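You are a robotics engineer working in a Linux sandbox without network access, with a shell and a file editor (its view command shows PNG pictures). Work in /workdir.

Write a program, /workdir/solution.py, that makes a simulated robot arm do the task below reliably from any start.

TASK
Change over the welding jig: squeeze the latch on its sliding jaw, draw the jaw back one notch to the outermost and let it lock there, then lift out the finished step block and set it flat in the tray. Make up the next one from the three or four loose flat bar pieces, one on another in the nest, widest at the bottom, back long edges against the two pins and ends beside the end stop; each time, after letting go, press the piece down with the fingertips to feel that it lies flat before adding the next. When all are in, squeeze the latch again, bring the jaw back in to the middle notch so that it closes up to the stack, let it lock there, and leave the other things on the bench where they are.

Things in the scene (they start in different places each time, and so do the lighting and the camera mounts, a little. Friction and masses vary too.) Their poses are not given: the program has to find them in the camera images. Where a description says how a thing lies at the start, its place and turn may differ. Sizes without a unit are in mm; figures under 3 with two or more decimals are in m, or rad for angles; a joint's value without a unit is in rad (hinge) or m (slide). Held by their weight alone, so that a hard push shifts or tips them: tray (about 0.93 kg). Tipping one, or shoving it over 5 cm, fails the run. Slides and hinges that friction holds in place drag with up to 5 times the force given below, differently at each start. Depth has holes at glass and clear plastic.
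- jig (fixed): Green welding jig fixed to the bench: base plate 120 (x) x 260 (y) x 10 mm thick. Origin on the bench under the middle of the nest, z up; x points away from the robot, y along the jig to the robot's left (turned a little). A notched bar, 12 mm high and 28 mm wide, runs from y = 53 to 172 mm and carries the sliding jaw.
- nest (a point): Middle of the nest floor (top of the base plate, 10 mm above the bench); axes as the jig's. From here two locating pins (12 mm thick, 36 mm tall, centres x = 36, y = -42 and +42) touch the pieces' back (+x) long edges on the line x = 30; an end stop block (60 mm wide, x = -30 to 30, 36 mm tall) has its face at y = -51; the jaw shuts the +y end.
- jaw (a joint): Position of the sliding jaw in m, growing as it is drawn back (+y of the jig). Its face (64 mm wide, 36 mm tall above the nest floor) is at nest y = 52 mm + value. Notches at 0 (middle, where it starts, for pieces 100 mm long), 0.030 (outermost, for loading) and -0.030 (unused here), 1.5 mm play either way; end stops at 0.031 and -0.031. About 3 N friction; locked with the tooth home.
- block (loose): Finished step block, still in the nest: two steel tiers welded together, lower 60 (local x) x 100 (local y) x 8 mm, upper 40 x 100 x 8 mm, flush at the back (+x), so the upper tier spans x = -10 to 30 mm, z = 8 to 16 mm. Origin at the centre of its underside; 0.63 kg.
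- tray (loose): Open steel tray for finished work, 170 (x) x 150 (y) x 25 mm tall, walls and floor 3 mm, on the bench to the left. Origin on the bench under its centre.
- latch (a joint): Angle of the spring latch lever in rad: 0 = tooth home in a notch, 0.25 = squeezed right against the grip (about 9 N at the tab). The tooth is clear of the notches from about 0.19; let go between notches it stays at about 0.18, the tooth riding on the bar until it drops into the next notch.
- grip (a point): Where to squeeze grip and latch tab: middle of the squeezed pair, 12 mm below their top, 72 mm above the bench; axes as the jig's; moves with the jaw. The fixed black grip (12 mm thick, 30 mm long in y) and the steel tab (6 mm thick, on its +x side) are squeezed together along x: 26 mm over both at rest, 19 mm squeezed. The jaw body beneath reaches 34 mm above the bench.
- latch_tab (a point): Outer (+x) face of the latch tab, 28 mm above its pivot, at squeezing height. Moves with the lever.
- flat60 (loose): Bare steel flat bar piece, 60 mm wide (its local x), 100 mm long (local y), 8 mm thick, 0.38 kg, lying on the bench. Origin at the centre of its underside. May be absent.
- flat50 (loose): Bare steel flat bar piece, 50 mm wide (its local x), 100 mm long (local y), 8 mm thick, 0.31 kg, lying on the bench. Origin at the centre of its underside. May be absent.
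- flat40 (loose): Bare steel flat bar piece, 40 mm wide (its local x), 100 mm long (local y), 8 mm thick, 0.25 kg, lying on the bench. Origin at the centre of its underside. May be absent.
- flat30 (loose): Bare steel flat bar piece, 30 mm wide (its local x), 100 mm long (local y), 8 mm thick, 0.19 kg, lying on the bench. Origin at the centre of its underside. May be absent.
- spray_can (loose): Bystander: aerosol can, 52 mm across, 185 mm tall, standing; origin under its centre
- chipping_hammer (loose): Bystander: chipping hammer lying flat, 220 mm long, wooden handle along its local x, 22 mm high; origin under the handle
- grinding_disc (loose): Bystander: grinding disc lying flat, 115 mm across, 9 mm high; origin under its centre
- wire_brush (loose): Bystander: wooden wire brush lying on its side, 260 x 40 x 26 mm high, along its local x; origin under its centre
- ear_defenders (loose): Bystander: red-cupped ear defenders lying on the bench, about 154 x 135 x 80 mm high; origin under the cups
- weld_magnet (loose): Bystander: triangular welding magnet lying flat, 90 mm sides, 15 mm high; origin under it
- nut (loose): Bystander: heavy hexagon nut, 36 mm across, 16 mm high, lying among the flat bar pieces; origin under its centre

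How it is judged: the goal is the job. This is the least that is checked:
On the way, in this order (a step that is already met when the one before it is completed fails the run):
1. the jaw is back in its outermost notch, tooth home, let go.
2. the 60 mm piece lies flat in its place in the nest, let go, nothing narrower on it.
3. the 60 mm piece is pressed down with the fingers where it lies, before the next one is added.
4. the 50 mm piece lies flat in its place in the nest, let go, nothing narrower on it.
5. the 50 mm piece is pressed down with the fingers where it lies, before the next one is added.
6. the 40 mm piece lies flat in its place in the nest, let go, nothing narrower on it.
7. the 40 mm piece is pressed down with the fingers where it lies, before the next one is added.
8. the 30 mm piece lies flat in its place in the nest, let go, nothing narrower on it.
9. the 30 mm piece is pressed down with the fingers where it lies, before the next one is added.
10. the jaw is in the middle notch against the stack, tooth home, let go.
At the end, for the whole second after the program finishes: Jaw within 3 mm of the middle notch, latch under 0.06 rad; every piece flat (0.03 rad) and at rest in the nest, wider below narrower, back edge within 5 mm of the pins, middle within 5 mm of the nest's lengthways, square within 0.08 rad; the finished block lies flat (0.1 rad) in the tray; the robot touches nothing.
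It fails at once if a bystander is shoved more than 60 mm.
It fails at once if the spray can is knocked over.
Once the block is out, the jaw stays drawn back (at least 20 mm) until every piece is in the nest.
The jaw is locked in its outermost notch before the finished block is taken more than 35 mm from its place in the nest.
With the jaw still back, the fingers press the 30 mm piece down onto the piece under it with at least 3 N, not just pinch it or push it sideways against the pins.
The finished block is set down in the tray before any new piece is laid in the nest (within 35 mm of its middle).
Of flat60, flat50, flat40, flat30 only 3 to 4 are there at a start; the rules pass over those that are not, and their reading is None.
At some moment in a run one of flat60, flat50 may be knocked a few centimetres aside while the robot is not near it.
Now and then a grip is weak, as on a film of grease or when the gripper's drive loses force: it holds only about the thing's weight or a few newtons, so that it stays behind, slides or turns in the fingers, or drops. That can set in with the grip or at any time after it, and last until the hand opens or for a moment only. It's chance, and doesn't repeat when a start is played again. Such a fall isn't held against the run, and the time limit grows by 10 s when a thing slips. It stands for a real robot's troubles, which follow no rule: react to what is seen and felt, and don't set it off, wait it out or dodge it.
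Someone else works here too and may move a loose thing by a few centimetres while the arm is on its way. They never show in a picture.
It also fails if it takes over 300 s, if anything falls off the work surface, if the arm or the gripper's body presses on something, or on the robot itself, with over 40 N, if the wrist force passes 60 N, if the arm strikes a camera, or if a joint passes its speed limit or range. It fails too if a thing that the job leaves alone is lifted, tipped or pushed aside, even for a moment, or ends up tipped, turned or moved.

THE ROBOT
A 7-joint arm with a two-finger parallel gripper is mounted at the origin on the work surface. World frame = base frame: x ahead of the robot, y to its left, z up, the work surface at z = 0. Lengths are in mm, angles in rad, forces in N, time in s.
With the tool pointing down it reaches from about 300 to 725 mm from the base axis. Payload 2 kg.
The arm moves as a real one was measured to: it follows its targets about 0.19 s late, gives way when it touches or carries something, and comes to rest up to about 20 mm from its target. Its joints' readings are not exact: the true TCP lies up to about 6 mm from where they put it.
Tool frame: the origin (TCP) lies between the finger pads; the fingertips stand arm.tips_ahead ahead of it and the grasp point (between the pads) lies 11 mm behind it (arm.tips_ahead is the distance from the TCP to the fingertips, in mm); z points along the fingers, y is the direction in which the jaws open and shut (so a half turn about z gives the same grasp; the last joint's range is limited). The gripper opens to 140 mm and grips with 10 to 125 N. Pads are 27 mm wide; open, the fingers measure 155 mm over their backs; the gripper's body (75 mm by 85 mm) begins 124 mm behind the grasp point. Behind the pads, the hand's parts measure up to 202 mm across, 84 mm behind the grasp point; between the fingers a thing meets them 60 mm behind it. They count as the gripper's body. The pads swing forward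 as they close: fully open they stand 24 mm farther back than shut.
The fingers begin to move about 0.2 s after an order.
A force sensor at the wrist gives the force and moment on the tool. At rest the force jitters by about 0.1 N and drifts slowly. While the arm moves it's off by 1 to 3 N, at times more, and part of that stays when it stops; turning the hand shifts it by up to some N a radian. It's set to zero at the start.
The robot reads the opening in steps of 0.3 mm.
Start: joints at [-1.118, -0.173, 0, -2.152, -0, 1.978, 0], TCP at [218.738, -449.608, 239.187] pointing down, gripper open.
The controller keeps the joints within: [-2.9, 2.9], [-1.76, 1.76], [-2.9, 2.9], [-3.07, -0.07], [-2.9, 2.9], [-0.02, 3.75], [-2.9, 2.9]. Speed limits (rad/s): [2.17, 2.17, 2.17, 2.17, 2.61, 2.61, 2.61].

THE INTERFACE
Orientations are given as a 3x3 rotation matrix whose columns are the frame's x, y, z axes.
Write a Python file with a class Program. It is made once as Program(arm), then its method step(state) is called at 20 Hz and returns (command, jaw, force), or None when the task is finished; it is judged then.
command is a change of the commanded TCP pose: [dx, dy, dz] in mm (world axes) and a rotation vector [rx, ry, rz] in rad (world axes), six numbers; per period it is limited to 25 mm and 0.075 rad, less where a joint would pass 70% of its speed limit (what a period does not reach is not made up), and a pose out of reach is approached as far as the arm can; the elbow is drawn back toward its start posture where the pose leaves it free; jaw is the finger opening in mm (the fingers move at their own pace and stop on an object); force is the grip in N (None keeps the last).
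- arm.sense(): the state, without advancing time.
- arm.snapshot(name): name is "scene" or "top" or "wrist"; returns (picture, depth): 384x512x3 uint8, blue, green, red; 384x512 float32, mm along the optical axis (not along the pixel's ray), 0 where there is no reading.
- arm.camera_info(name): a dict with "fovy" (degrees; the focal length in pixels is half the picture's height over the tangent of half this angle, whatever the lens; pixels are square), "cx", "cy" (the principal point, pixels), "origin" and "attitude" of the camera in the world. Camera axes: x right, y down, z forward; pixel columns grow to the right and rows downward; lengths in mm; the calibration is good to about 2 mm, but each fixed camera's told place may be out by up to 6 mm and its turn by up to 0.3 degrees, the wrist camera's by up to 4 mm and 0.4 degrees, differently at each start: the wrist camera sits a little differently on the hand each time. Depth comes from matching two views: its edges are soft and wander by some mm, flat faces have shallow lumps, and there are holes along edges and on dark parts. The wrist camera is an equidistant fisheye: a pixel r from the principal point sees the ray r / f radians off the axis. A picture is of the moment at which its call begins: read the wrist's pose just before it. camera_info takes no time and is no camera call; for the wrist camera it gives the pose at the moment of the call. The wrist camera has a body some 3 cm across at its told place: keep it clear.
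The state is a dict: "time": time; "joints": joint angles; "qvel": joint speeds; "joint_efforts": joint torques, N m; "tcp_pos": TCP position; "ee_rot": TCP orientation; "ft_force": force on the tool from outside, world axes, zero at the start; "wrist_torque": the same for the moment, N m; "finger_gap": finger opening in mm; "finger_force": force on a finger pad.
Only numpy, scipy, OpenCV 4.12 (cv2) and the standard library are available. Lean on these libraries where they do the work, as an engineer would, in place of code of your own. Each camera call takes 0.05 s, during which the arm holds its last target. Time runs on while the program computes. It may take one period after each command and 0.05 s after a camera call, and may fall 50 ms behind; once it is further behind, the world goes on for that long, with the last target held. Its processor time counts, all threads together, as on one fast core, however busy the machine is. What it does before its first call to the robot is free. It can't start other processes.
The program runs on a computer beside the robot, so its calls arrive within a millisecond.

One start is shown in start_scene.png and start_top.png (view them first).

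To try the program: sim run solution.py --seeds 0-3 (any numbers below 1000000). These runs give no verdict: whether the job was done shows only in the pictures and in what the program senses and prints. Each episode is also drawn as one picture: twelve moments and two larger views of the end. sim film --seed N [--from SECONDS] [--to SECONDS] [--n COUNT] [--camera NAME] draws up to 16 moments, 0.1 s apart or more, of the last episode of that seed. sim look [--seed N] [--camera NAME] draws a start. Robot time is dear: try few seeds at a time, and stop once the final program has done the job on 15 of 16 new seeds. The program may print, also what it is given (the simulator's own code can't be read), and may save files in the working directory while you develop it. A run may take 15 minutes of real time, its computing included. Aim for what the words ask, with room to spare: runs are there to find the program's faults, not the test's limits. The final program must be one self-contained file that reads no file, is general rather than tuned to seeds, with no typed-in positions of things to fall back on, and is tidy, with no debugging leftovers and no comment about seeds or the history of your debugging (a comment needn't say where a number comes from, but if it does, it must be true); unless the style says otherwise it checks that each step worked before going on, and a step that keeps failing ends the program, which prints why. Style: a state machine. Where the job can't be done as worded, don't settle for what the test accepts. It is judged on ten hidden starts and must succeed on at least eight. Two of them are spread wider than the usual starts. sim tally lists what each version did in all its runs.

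View /workdir/start_scene.png

View /workdir/start_top.png

```bash
cd /workdir; ls -la; sim --help; sim run --help; sim film --help; sim look --help; nproc; python3 -V
```

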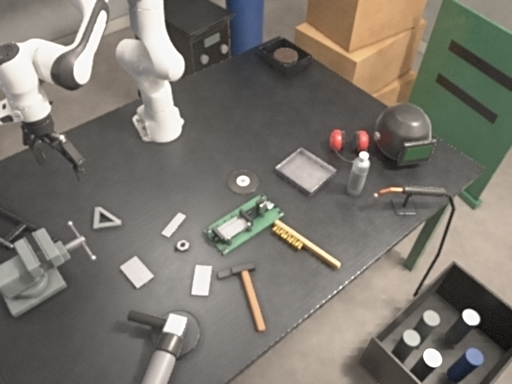

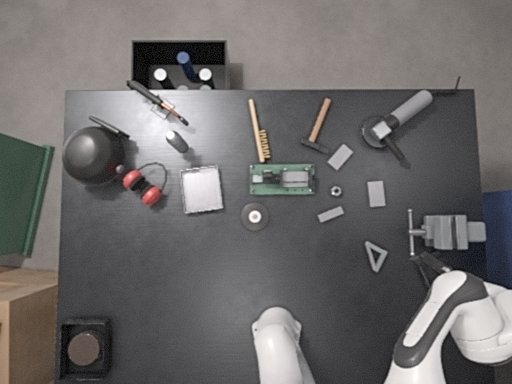

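```text
total 552
drwxr-xr-x  3 agent agent   4096 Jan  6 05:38 .
drwxr-xr-x 23 root  root    4096 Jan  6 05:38 ..
drwxr-xr-x  2 agent agent   4096 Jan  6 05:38 pics
-rw-r--r--  1 agent agent 274267 Jan  1  1970 start_scene.png
-rw-r--r--  1 agent agent 276042 Jan  1  1970 start_top.png
usage: sim [-h] {run,look,film,tally} ...

positional arguments:
  {run,look,film,tally}

options:
  -h, --help            show this help message and exit
usage: sim run [-h] [--seeds SEEDS] [--film] program

positional arguments:
  program

options:
  -h, --help     show this help message and exit
  --seeds SEEDS
  --film
usage: sim film [-h] [--seed SEED] [--from START] [--to STOP] [--n N]
                [--camera CAMERA]

options:
  -h, --help       show this help message and exit
  --seed SEED
  --from START
  --to STOP
  --n N
  --camera CAMERA
usage: sim look [-h] [--seed SEED] [--camera CAMERA]

options:
  -h, --help       show this help message and exit
  --seed SEED
  --camera CAMERA
4
Python 3.13.15
```

```bash
cd /workdir; mkdir -p dev data; cat > dev/probe0.py <<'E'
import numpy as np, pickle, time, os
class Program:
    def __init__(s, arm):
        s.arm=arm
    def step(s, st):
        a=s.arm
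        d={'st':st}
        for n in ('scene','top','wrist'):
            d[n]=(a.camera_info(n),)+tuple(a.snapshot(n))
        print(st, a.tips_ahead, [d[n][0] for n in ('scene','top','wrist')], [x for x in dir(a) if x[0]!='_'])
        k=len([f for f in os.listdir('/workdir/data') if f.startswith('s0_')])
        pickle.dump(d,open('/workdir/data/s0_%d_%d.pkl'%(k,os.getpid()),'wb'))
        return None
E
time sim run dev/probe0.py --seeds 0-5; ls data pics; python3 -c "import numpy,scipy,cv2;print(cv2.__version__)"; pip list 2>/dev/null
```

```text
seed 0: ran (1.45 s)
  peaks (forces smoothed over 0.04 s; joint_speed as a share of its limit): {'wrist_N': 0.1, 'joint_speed': 0.0}
  printed:
    {'time': 0.0, 'joints': array([-1.11800477e+00, -1.74043676e-01,  9.00128209e-06, -2.15534200e+00,
           -1.11020253e-07,  1.97842378e+00,  8.81670141e-06]), 'qvel': array([-6.76991693e-04, -5.89630720e-04, -7.90773656e-04, -2.38052944e-04,
            1.66234520e-04,  1.08394479e-03,  5.43536834e-05]), 'joint_efforts': array([ -0.03044255, -25.73068922,  -0.17898191,  24.33850645,
             0.64001807,   2.68811766,   0.06870239]), 'tcp_pos': array([ 218.11604239, -448.32503244,  237.79793621]), 'ee_rot': array([[ 4.37475761e-01, -8.99229322e-01, -1.25906104e-03],
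           [-8.99225609e-01, -4.37477572e-01,  2.58412962e-03],
           [-2.87453610e-03,  1.68585976e-06, -9.99995869e-01]]), 'ft_force': array([0., 0., 0.]), 'wrist_torque': array([-0.00434536, -0.00281074, -0.00653611]), 'finger_force': 0.0, 'finger_gap': 139.92000000000002} 8.0 [{'fovy': 46.98587164429659, 'cx': 254.62290866103038, 'cy': 184.6897850932699, 'origin': array([1260.43452339, -564.5620479 , 1259.4880546 ]), 'attitude': array([[ 0.65597769,  0.5829185 , -0.47947815],
           [ 0.75477721, -0.50479981,  0.41891349],
           [ 0.00215194, -0.63669709, -0.77111101]])}, {'fovy': 64.99170257192885, 'cx': 256.24440274458254, 'cy': 191.53234784086223, 'origin': array([ 418.50787764,   68.84803731, 1206.85704021]), 'attitude': array([[-0.00734323, -0.9948577 ,  0.10101603],
           [-0.99997102,  0.00710255, -0.00274203],
           [ 0.00201046, -0.10103323, -0.99488102]])}, {'fovy': 60.927301964780874, 'cx': 258.5535193098867, 'cy': 197.96409007037516, 'origin': array([ 176.07807872, -377.55493552,  453.71894998]), 'attitude': array([[ 0.89982857,  0.42300192,  0.10666737],
           [ 0.4362424 , -0.87191832, -0.22237585],
           [-0.00106017,  0.24663297, -0.96910838]])}] ['IKError', 'camera_info', 'sense', 'snapshot', 'tips_ahead']
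seed 1: ran (1.45 s)
  peaks (forces smoothed over 0.04 s; joint_speed as a share of its limit): {'wrist_N': 0.1, 'joint_speed': 0.0}
  printed:
    {'time': 0.0, 'joints': array([-1.11799913e+00, -1.74038512e-01,  1.14368923e-06, -2.15534761e+00,
            1.48061259e-06,  1.97843869e+00, -2.31999029e-06]), 'qvel': array([-0.000575  , -0.00033062,  0.00053986,  0.0003653 ,  0.00025378,
            0.00055455,  0.00025417]), 'joint_efforts': array([-2.56834138e-02, -2.56952768e+01, -1.61957851e-01,  2.43806610e+01,
            6.71563042e-01,  2.70171853e+00,  6.81479262e-02]), 'tcp_pos': array([ 218.1166057 , -448.32727432,  237.79401124]), 'ee_rot': array([[ 4.37483324e-01, -8.99225649e-01, -1.25471078e-03],
           [-8.99221943e-01, -4.37485123e-01,  2.58165195e-03],
           [-2.87040495e-03, -1.16621448e-06, -9.99995880e-01]]), 'ft_force': array([0., 0., 0.]), 'wrist_torque': array([ 0.0064499 , -0.01475707,  0.00436603]), 'finger_force': 0.0, 'finger_gap': 139.92000000000002} 8.0 [{'fovy': 46.98587164429659, 'cx': 254.62290866103038, 'cy': 184.6897850932699, 'origin': array([1263.22794432, -585.97581265, 1221.11348384]), 'attitude': array([[ 0.66801617,  0.56579896, -0.48334866],
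           [ 0.74411215, -0.5016271 ,  0.44121123],
           [ 0.00717607, -0.65440185, -0.7561129 ]])}, {'fovy': 64.99170257192885, 'cx': 256.24440274458254, 'cy': 191.53234784086223, 'origin': array([ 401.00185526,   79.42058557, 1227.91643845]), 'attitude': array([[-2.00795367e-02, -9.93678657e-01,  1.10451526e-01],
           [-9.99793977e-01,  2.02846265e-02,  7.33358744e-04],
           [-2.96919088e-03, -1.10414045e-01, -9.93881242e-01]])}, {'fovy': 60.927301964780874, 'cx': 258.5535193098867, 'cy': 197.96409007037516, 'origin': array([ 176.07740576, -377.55519065,  453.72376385]), 'attitude': array([[ 0.89982857,  0.42300192,  0.10666737],
           [ 0.4362424 , -0.87191832, -0.22237585],
           [-0.00106017,  0.24663297, -0.96910838]])}] ['IKError', 'camera_info', 'sense', 'snapshot', 'tips_ahead']
seed 2: ran (1.45 s)
  peaks (forces smoothed over 0.04 s; joint_speed as a share of its limit): {'wrist_N': 0.1, 'joint_speed': 0.0}
  printed:
    {'time': 0.0, 'joints': array([-1.11799155e+00, -1.74038319e-01,  4.76747109e-06, -2.15534253e+00,
           -4.64941811e-06,  1.97844321e+00,  1.43496258e-06]), 'qvel': array([ 4.55215447e-04, -5.23466970e-05,  2.04799614e-04, -7.46509914e-04,
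            1.67684832e-04,  1.98680056e-04,  3.85766482e-05]), 'joint_efforts': array([ -0.0310814 , -25.72778138,  -0.21488457,  24.33812018,
             0.64971969,   2.69052105,   0.03039821]), 'tcp_pos': array([ 218.1216154 , -448.32891955,  237.79670778]), 'ee_rot': array([[ 4.37492172e-01, -8.99221342e-01, -1.25624743e-03],
           [-8.99217668e-01, -4.37493975e-01,  2.57043938e-03],
           [-2.86099463e-03,  5.09278215e-06, -9.99995907e-01]]), 'ft_force': array([0., 0., 0.]), 'wrist_torque': array([ 0.00162438,  0.00847452, -0.00461554]), 'finger_force': 0.0, 'finger_gap': 139.92000000000002} 8.0 [{'fovy': 46.98587164429659, 'cx': 254.62290866103038, 'cy': 184.6897850932699, 'origin': array([1279.74284387, -558.40512742, 1245.25730748]), 'attitude': array([[ 0.65780723,  0.57554068, -0.48584213],
           [ 0.75305113, -0.51478897,  0.40976373],
           [-0.01427047, -0.63540951, -0.77204347]])}, {'fovy': 64.99170257192885, 'cx': 256.24440274458254, 'cy': 191.53234784086223, 'origin': array([ 412.43125042,   96.37589249, 1233.22583971]), 'attitude': array([[ 0.01455116, -0.99426562,  0.10594407],
           [-0.99954891, -0.01724824, -0.02458604],
           [ 0.0262724 , -0.10553852, -0.9940681 ]])}, {'fovy': 60.927301964780874, 'cx': 258.5535193098867, 'cy': 197.96409007037516, 'origin': array([ 176.08367315, -377.55953275,  453.7314429 ]), 'attitude': array([[ 0.89982857,  0.42300192,  0.10666737],
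           [ 0.4362424 , -0.87191832, -0.22237585],
           [-0.00106017,  0.24663297, -0.96910838]])}] ['IKError', 'camera_info', 'sense', 'snapshot', 'tips_ahead']
seed 3: ran (1.45 s)
  peaks (forces smoothed over 0.04 s; joint_speed as a share of its limit): {'wrist_N': 0.1, 'joint_speed': 0.0}
  printed:
    {'time': 0.0, 'joints': array([-1.11799701e+00, -1.74039333e-01, -8.60077793e-07, -2.15534317e+00,
            9.06384133e-06,  1.97843572e+00,  3.21163144e-06]), 'qvel': array([ 9.11604660e-05,  8.53017360e-05, -3.50800177e-04, -5.84123513e-04,
           -1.70211926e-04, -3.99211912e-04, -5.23751229e-05]), 'joint_efforts': array([ 4.87147814e-03, -2.57126590e+01, -1.96396118e-01,  2.43057797e+01,
            6.48799033e-01,  2.71107534e+00,  7.55386582e-02]), 'tcp_pos': array([ 218.11901552, -448.32713461,  237.79625931]), 'ee_rot': array([[ 4.37475781e-01, -8.99229329e-01, -1.24713492e-03],
           [-8.99225620e-01, -4.37477559e-01,  2.58278571e-03],
           [-2.86811021e-03, -8.45052450e-06, -9.99995887e-01]]), 'ft_force': array([0., 0., 0.]), 'wrist_torque': array([-0.00429269, -0.00596761, -0.00912551]), 'finger_force': 0.0, 'finger_gap': 139.92000000000002} 8.0 [{'fovy': 46.98587164429659, 'cx': 254.62290866103038, 'cy': 184.6897850932699, 'origin': array([1278.96667543, -573.84586096, 1246.53219711]), 'attitude': array([[ 0.65453936,  0.58134189, -0.48334236],
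           [ 0.75601701, -0.50673147,  0.41432052],
           [-0.00406291, -0.63660413, -0.77118005]])}, {'fovy': 64.99170257192885, 'cx': 256.24440274458254, 'cy': 191.53234784086223, 'origin': array([ 425.46096904,   79.57764016, 1234.13617396]), 'attitude': array([[ 0.02337112, -0.99685865,  0.0756745 ],
           [-0.99969186, -0.02266985,  0.01011291],
           [-0.00836561, -0.07588753, -0.99708129]])}, {'fovy': 60.927301964780874, 'cx': 258.5535193098867, 'cy': 197.96409007037516, 'origin': array([ 176.08005014, -377.55634984,  453.72161288]), 'attitude': array([[ 0.89982857,  0.42300192,  0.10666737],
           [ 0.4362424 , -0.87191832, -0.22237585],
           [-0.00106017,  0.24663297, -0.96910838]])}] ['IKError', 'camera_info', 'sense', 'snapshot', 'tips_ahead']
seed 4: ran (1.45 s)
  peaks (forces smoothed over 0.04 s; joint_speed as a share of its limit): {'wrist_N': 0.1, 'joint_speed': 0.0}
  printed:
    {'time': 0.0, 'joints': array([-1.11799780e+00, -1.74038275e-01,  3.17642855e-06, -2.15533865e+00,
            2.65593419e-06,  1.97843533e+00, -9.01521292e-06]), 'qvel': array([-1.81199742e-04, -6.10497998e-04, -5.33353331e-04, -7.35661829e-05,
            9.72782519e-05, -1.14559929e-04, -5.41834398e-05]), 'joint_efforts': array([-1.83730236e-02, -2.57564409e+01, -2.09336981e-01,  2.43446144e+01,
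            6.32689466e-01,  2.73714084e+00,  2.18195508e-02]), 'tcp_pos': array([ 218.11950031, -448.32875389,  237.7978309 ]), 'ee_rot': array([[ 4.37491925e-01, -8.99221468e-01, -1.25171615e-03],
           [-8.99217775e-01, -4.37493716e-01,  2.57713667e-03],
           [-2.86503456e-03, -1.91107390e-06, -9.99995896e-01]]), 'ft_force': array([0., 0., 0.]), 'wrist_torque': array([ 0.01694989, -0.01217412,  0.01820224]), 'finger_force': 0.0, 'finger_gap': 139.92000000000002} 8.0 [{'fovy': 46.98587164429659, 'cx': 254.62290866103038, 'cy': 184.6897850932699, 'origin': array([1276.53801305, -548.76297847, 1246.17255001]), 'attitude': array([[ 0.6497041 ,  0.57385456, -0.49857349],
           [ 0.76014612, -0.49724467,  0.41824109],
           [-0.00790345, -0.65072166, -0.75927522]])}, {'fovy': 64.99170257192885, 'cx': 256.24440274458254, 'cy': 191.53234784086223, 'origin': array([ 402.05792534,   66.31768228, 1231.30530143]), 'attitude': array([[ 0.01199686, -0.99347812,  0.11339003],
           [-0.9998218 , -0.0102653 ,  0.01584248],
           [-0.01457518, -0.11355989, -0.99342424]])}, {'fovy': 60.927301964780874, 'cx': 258.5535193098867, 'cy': 197.96409007037516, 'origin': array([ 176.07487551, -377.55381663,  453.72379842]), 'attitude': array([[ 0.89982857,  0.42300192,  0.10666737],
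           [ 0.4362424 , -0.87191832, -0.22237585],
           [-0.00106017,  0.24663297, -0.96910838]])}] ['IKError', 'camera_info', 'sense', 'snapshot', 'tips_ahead']
seed 5: ran (1.45 s)
  peaks (forces smoothed over 0.04 s; joint_speed as a share of its limit): {'wrist_N': 0.1, 'joint_speed': 0.0}
  printed:
    {'time': 0.0, 'joints': array([-1.11799659e+00, -1.74044249e-01,  1.71137748e-06, -2.15535176e+00,
            3.72626744e-06,  1.97842826e+00, -1.07217299e-05]), 'qvel': array([-3.21635140e-04, -9.19018023e-04, -1.07811672e-06, -2.48925235e-04,
            1.37211570e-04, -8.54486816e-04, -4.58551012e-04]), 'joint_efforts': array([-3.60257488e-03, -2.57650419e+01, -1.76880900e-01,  2.42894795e+01,
            6.26299203e-01,  2.68172643e+00,  8.31536799e-02]), 'tcp_pos': array([ 218.11646269, -448.32202911,  237.79400505]), 'ee_rot': array([[ 4.37492857e-01, -8.99221008e-01, -1.25682286e-03],
           [-8.99217276e-01, -4.37494662e-01,  2.59046063e-03],
           [-2.87924991e-03, -3.15119434e-06, -9.99995855e-01]]), 'ft_force': array([0., 0., 0.]), 'wrist_torque': array([-0.00143246,  0.00383424,  0.00614633]), 'finger_force': 0.0, 'finger_gap': 139.92000000000002} 8.0 [{'fovy': 46.98587164429659, 'cx': 254.62290866103038, 'cy': 184.6897850932699, 'origin': array([1266.76618518, -576.76689279, 1245.36173915]), 'attitude': array([[ 0.65406483,  0.5859523 , -0.4783922 ],
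           [ 0.75633974, -0.49636682,  0.42611052],
           [ 0.01222243, -0.64053094, -0.76783509]])}, {'fovy': 64.99170257192885, 'cx': 256.24440274458254, 'cy': 191.53234784086223, 'origin': array([ 410.95514278,   91.26368408, 1218.97815989]), 'attitude': array([[-0.01617473, -0.99522626,  0.09624487],
           [-0.99972007,  0.0144349 , -0.01874604],
           [ 0.01726727, -0.09652114, -0.99518115]])}, {'fovy': 60.927301964780874, 'cx': 258.5535193098867, 'cy': 197.96409007037516, 'origin': array([ 176.08436964, -377.5595042 ,  453.7281564 ]), 'attitude': array([[ 0.89982857,  0.42300192,  0.10666737],
           [ 0.4362424 , -0.87191832, -0.22237585],
           [-0.00106017,  0.24663297, -0.96910838]])}] ['IKError', 'camera_info', 'sense', 'snapshot', 'tips_ahead']
6 run
data:
s0_0_867.pkl
s0_1_862.pkl
s0_2_864.pkl
s0_3_866.pkl
s0_4_1446.pkl
s0_5_1443.pkl

pics:
4.12.0

real	0m6.512s
user	0m0.029s
sys	0m0.000s
```

```bash
cd /workdir; cat > dev/v0.py <<'E'
import pickle,glob,cv2,numpy as np
fs=sorted(glob.glob('data/s0_*'))
rows=[]
for f in fs:
    d=pickle.load(open(f,'rb'))
    ci,im,dp=d['top']
    fo=192/np.tan(np.radians(ci['fovy'])/2)
    v,u=np.mgrid[:384,:512]
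    P=np.dstack([(u-ci['cx'])/fo*dp,(v-ci['cy'])/fo*dp,dp])@ci['attitude'].T+ci['origin']
    z=cv2.applyColorMap(np.clip((P[...,2]+10)*4,0,255).astype(np.uint8),cv2.COLORMAP_TURBO); z[dp==0]=0
    rows.append(np.hstack([cv2.resize(x[80:290,120:480],None,fx=2.4,fy=2.4,interpolation=cv2.INTER_CUBIC) for x in (im,z)]))
cv2.imwrite('pics/a.png',np.vstack(rows[:3]));cv2.imwrite('pics/b.png',np.vstack(rows[3:]))
ci,im,dp=d['wrist']
z=cv2.applyColorMap(np.clip(dp/2.2,0,255).astype(np.uint8),cv2.COLORMAP_TURBO); z[dp==0]=0
cv2.imwrite('pics/c.png',np.hstack([im,z]))
st=d['st'];R=st['ee_rot'];print(R.T@(ci['origin']-st['tcp_pos']),R.T@ci['attitude'])
E
python3 dev/v0.py; sim look --seed 0; sim look --seed 0 --camera x; ls pics
```

View /workdir/pics/a.png

View /workdir/pics/b.png

View /workdir/pics/c.png

```text
[ -82.65490082    6.84342628 -215.69005669] [[ 0.00139385  0.96839776  0.24940696]
 [-0.99999847  0.00108591  0.0013723 ]
 [ 0.0010581  -0.24940849  0.96839779]]
picture: /workdir/pics/look_1.png
a.png
b.png
c.png
look_1.png
refused: cameras: scene, top, wrist
```

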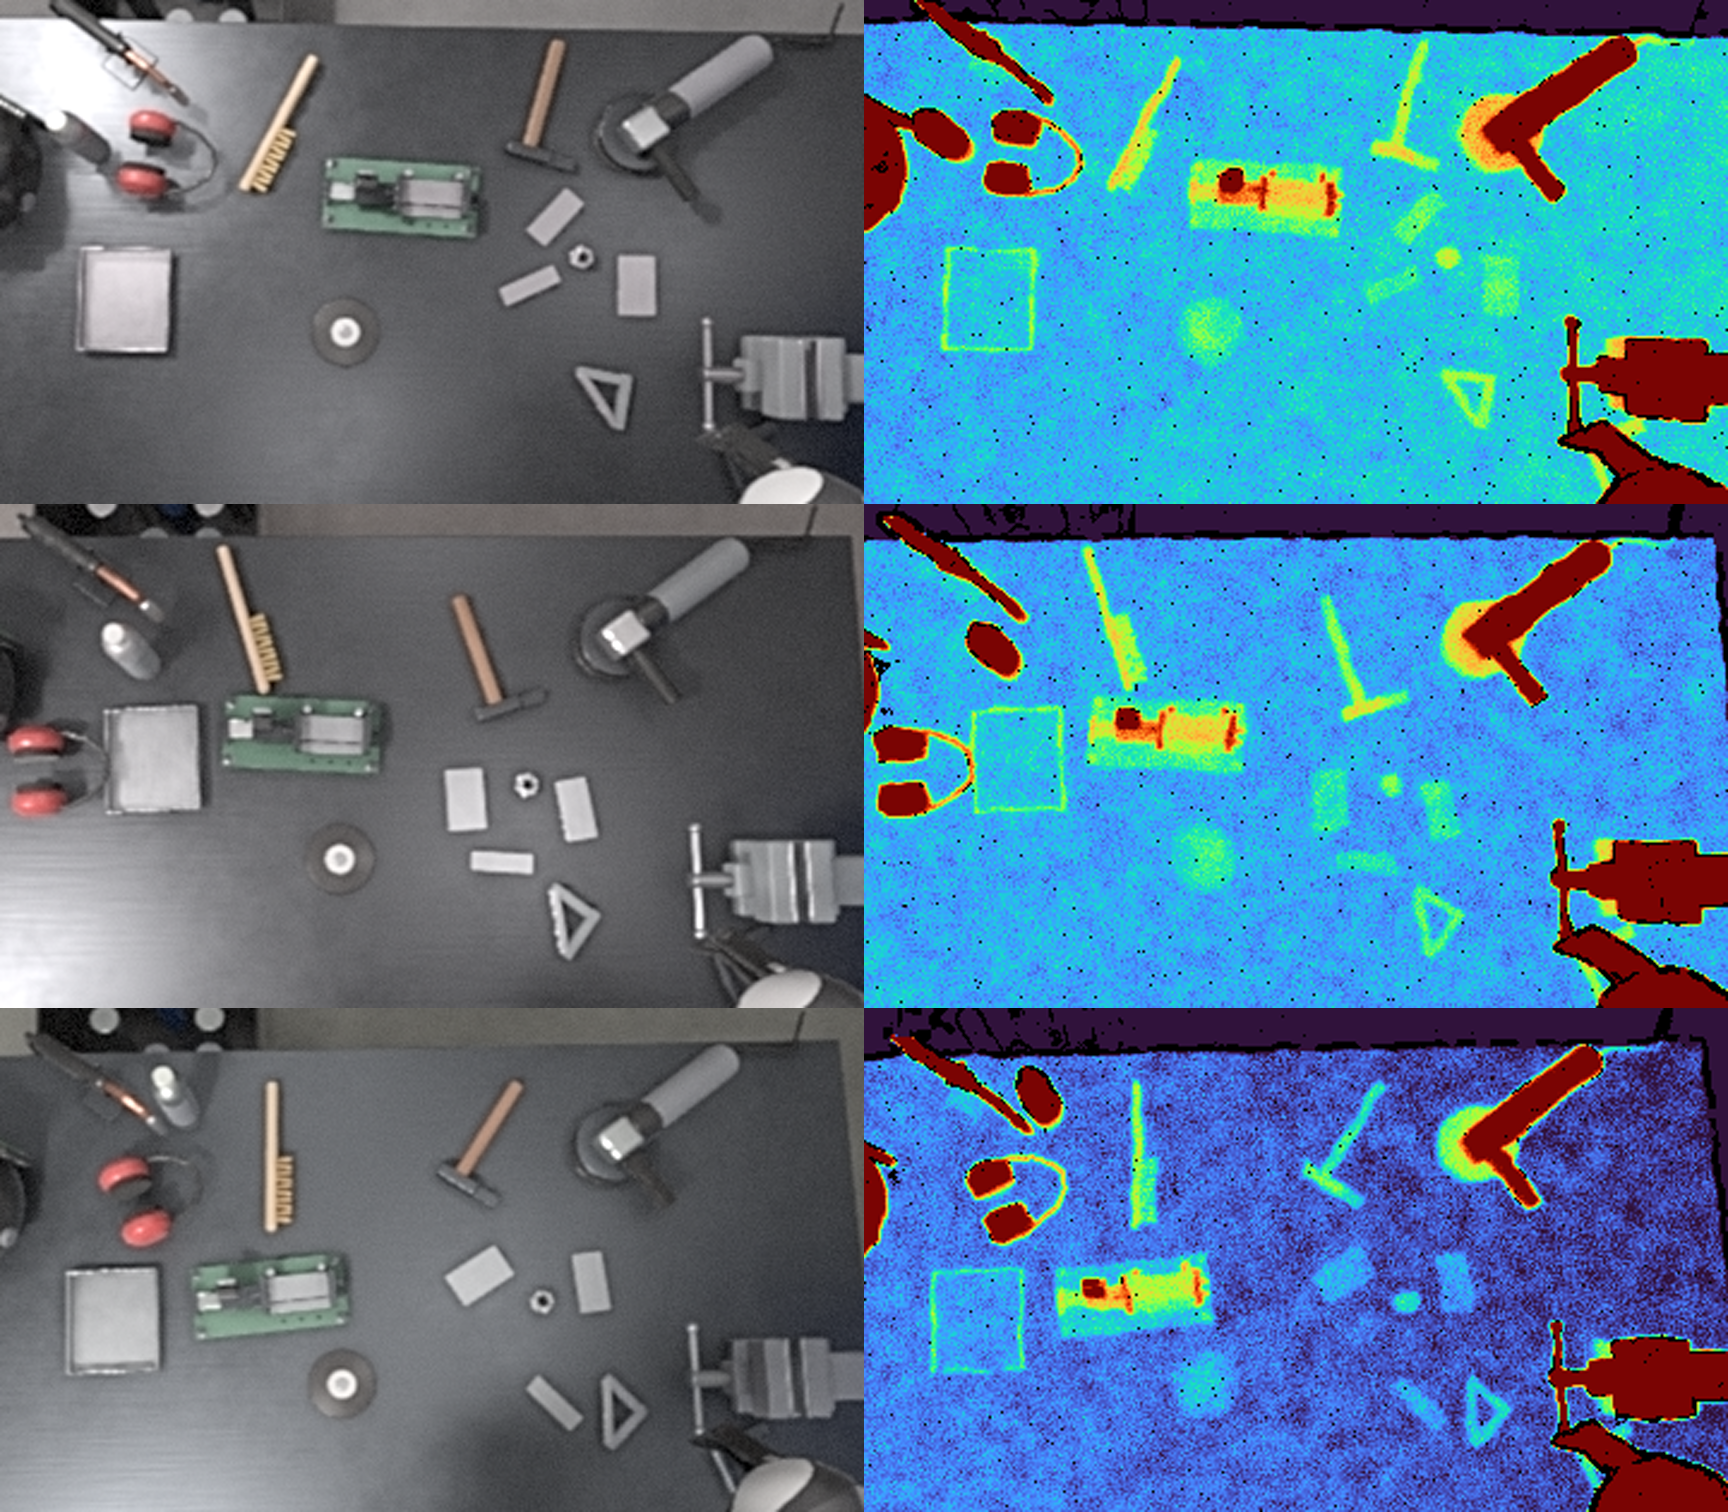

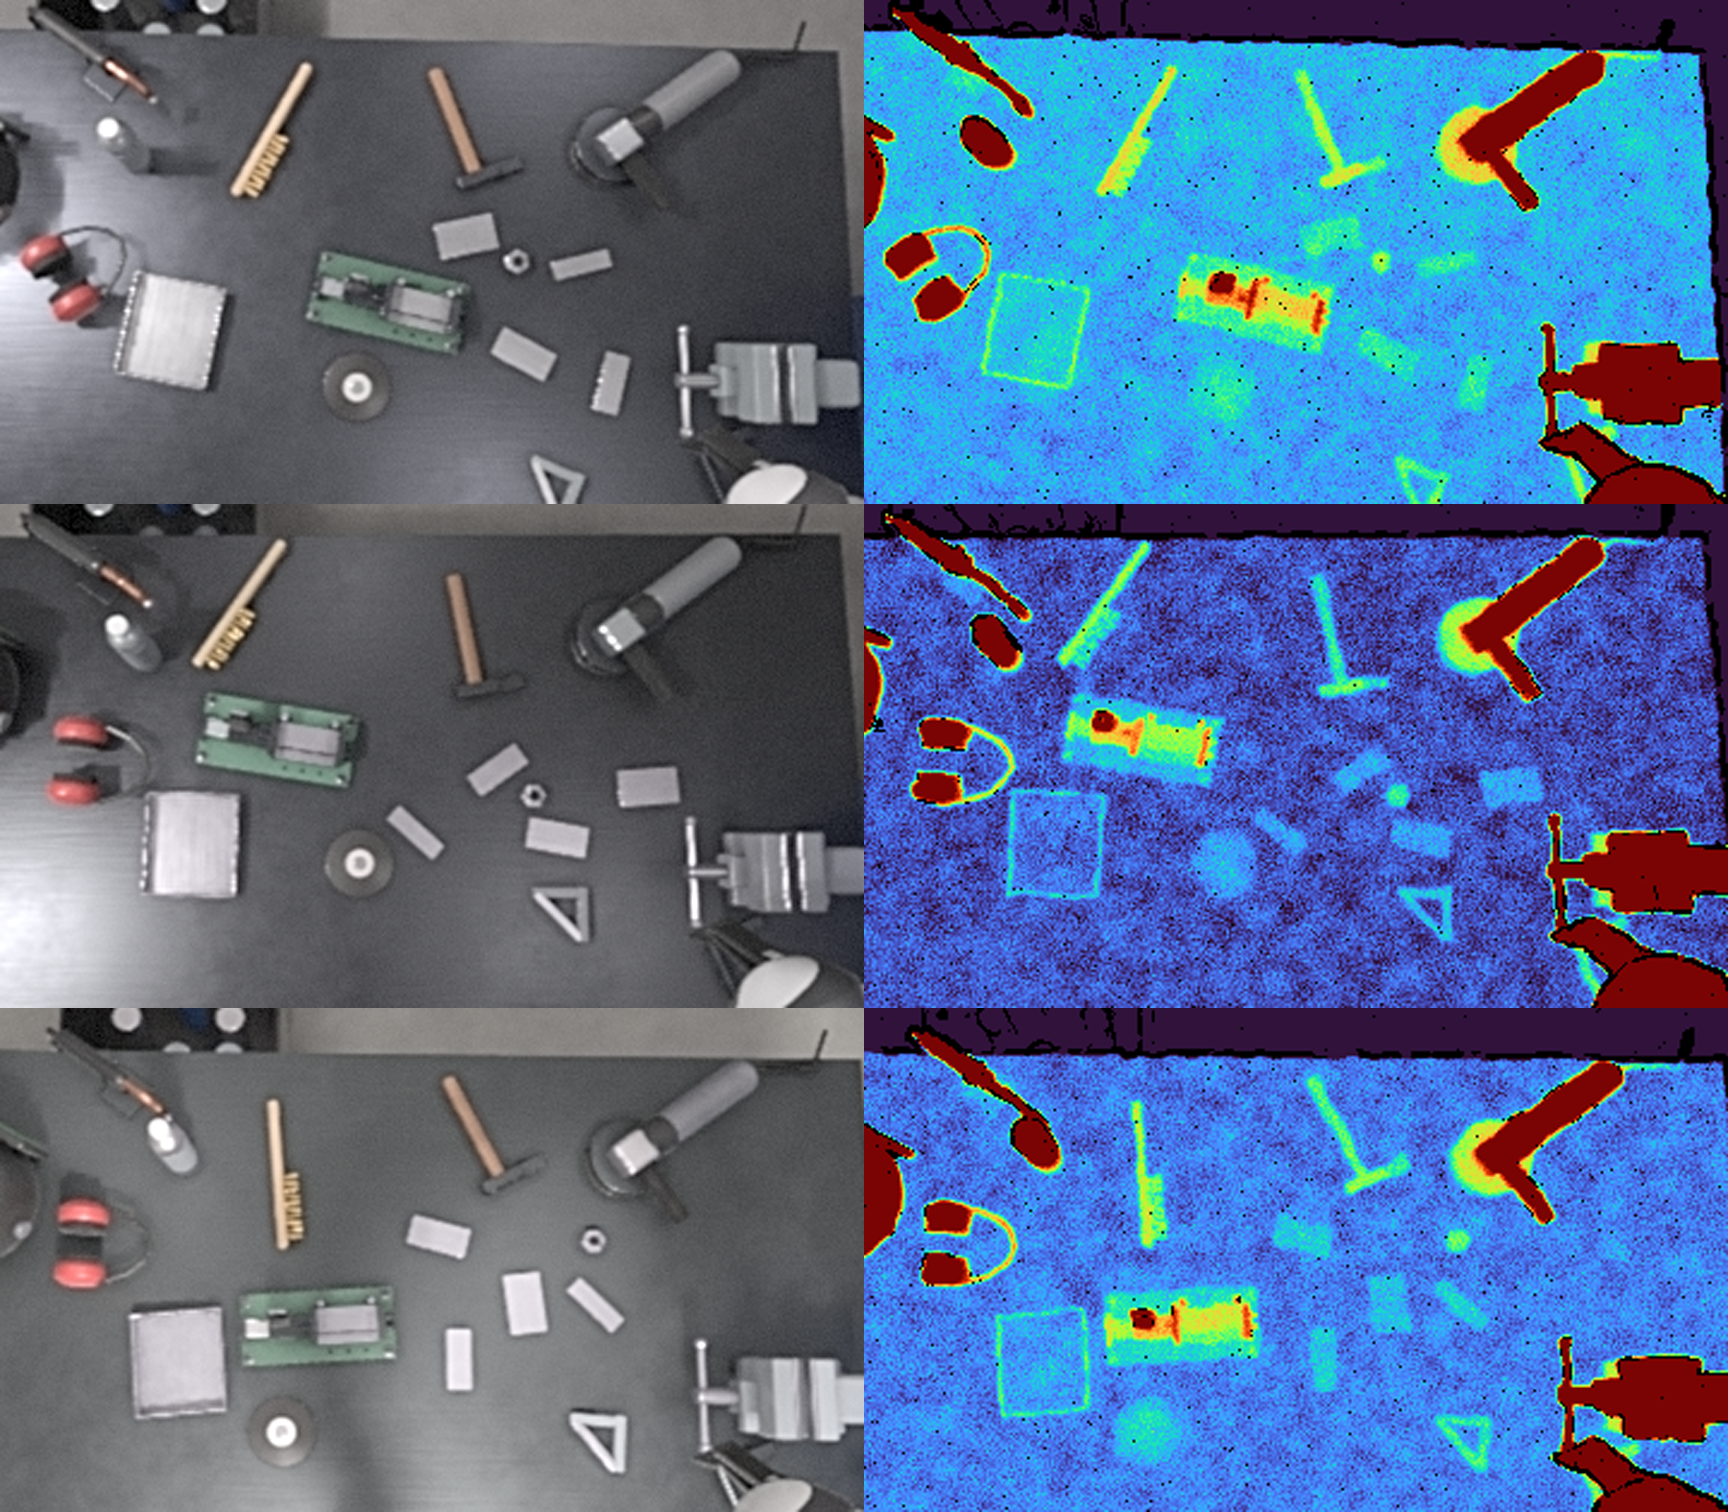

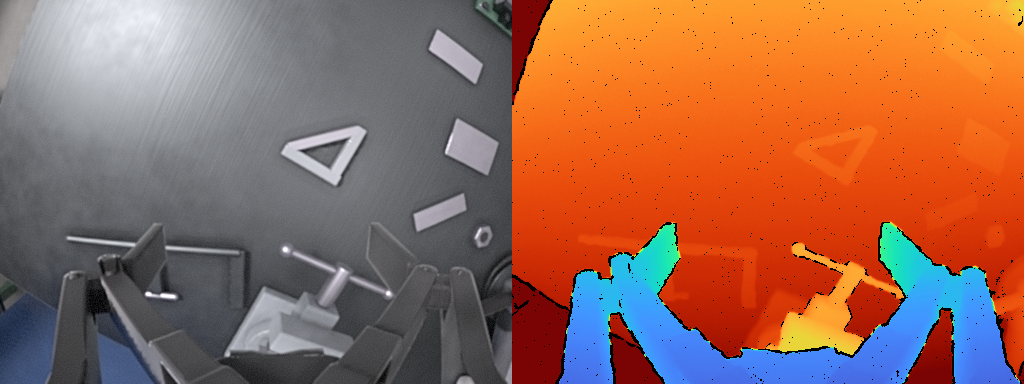

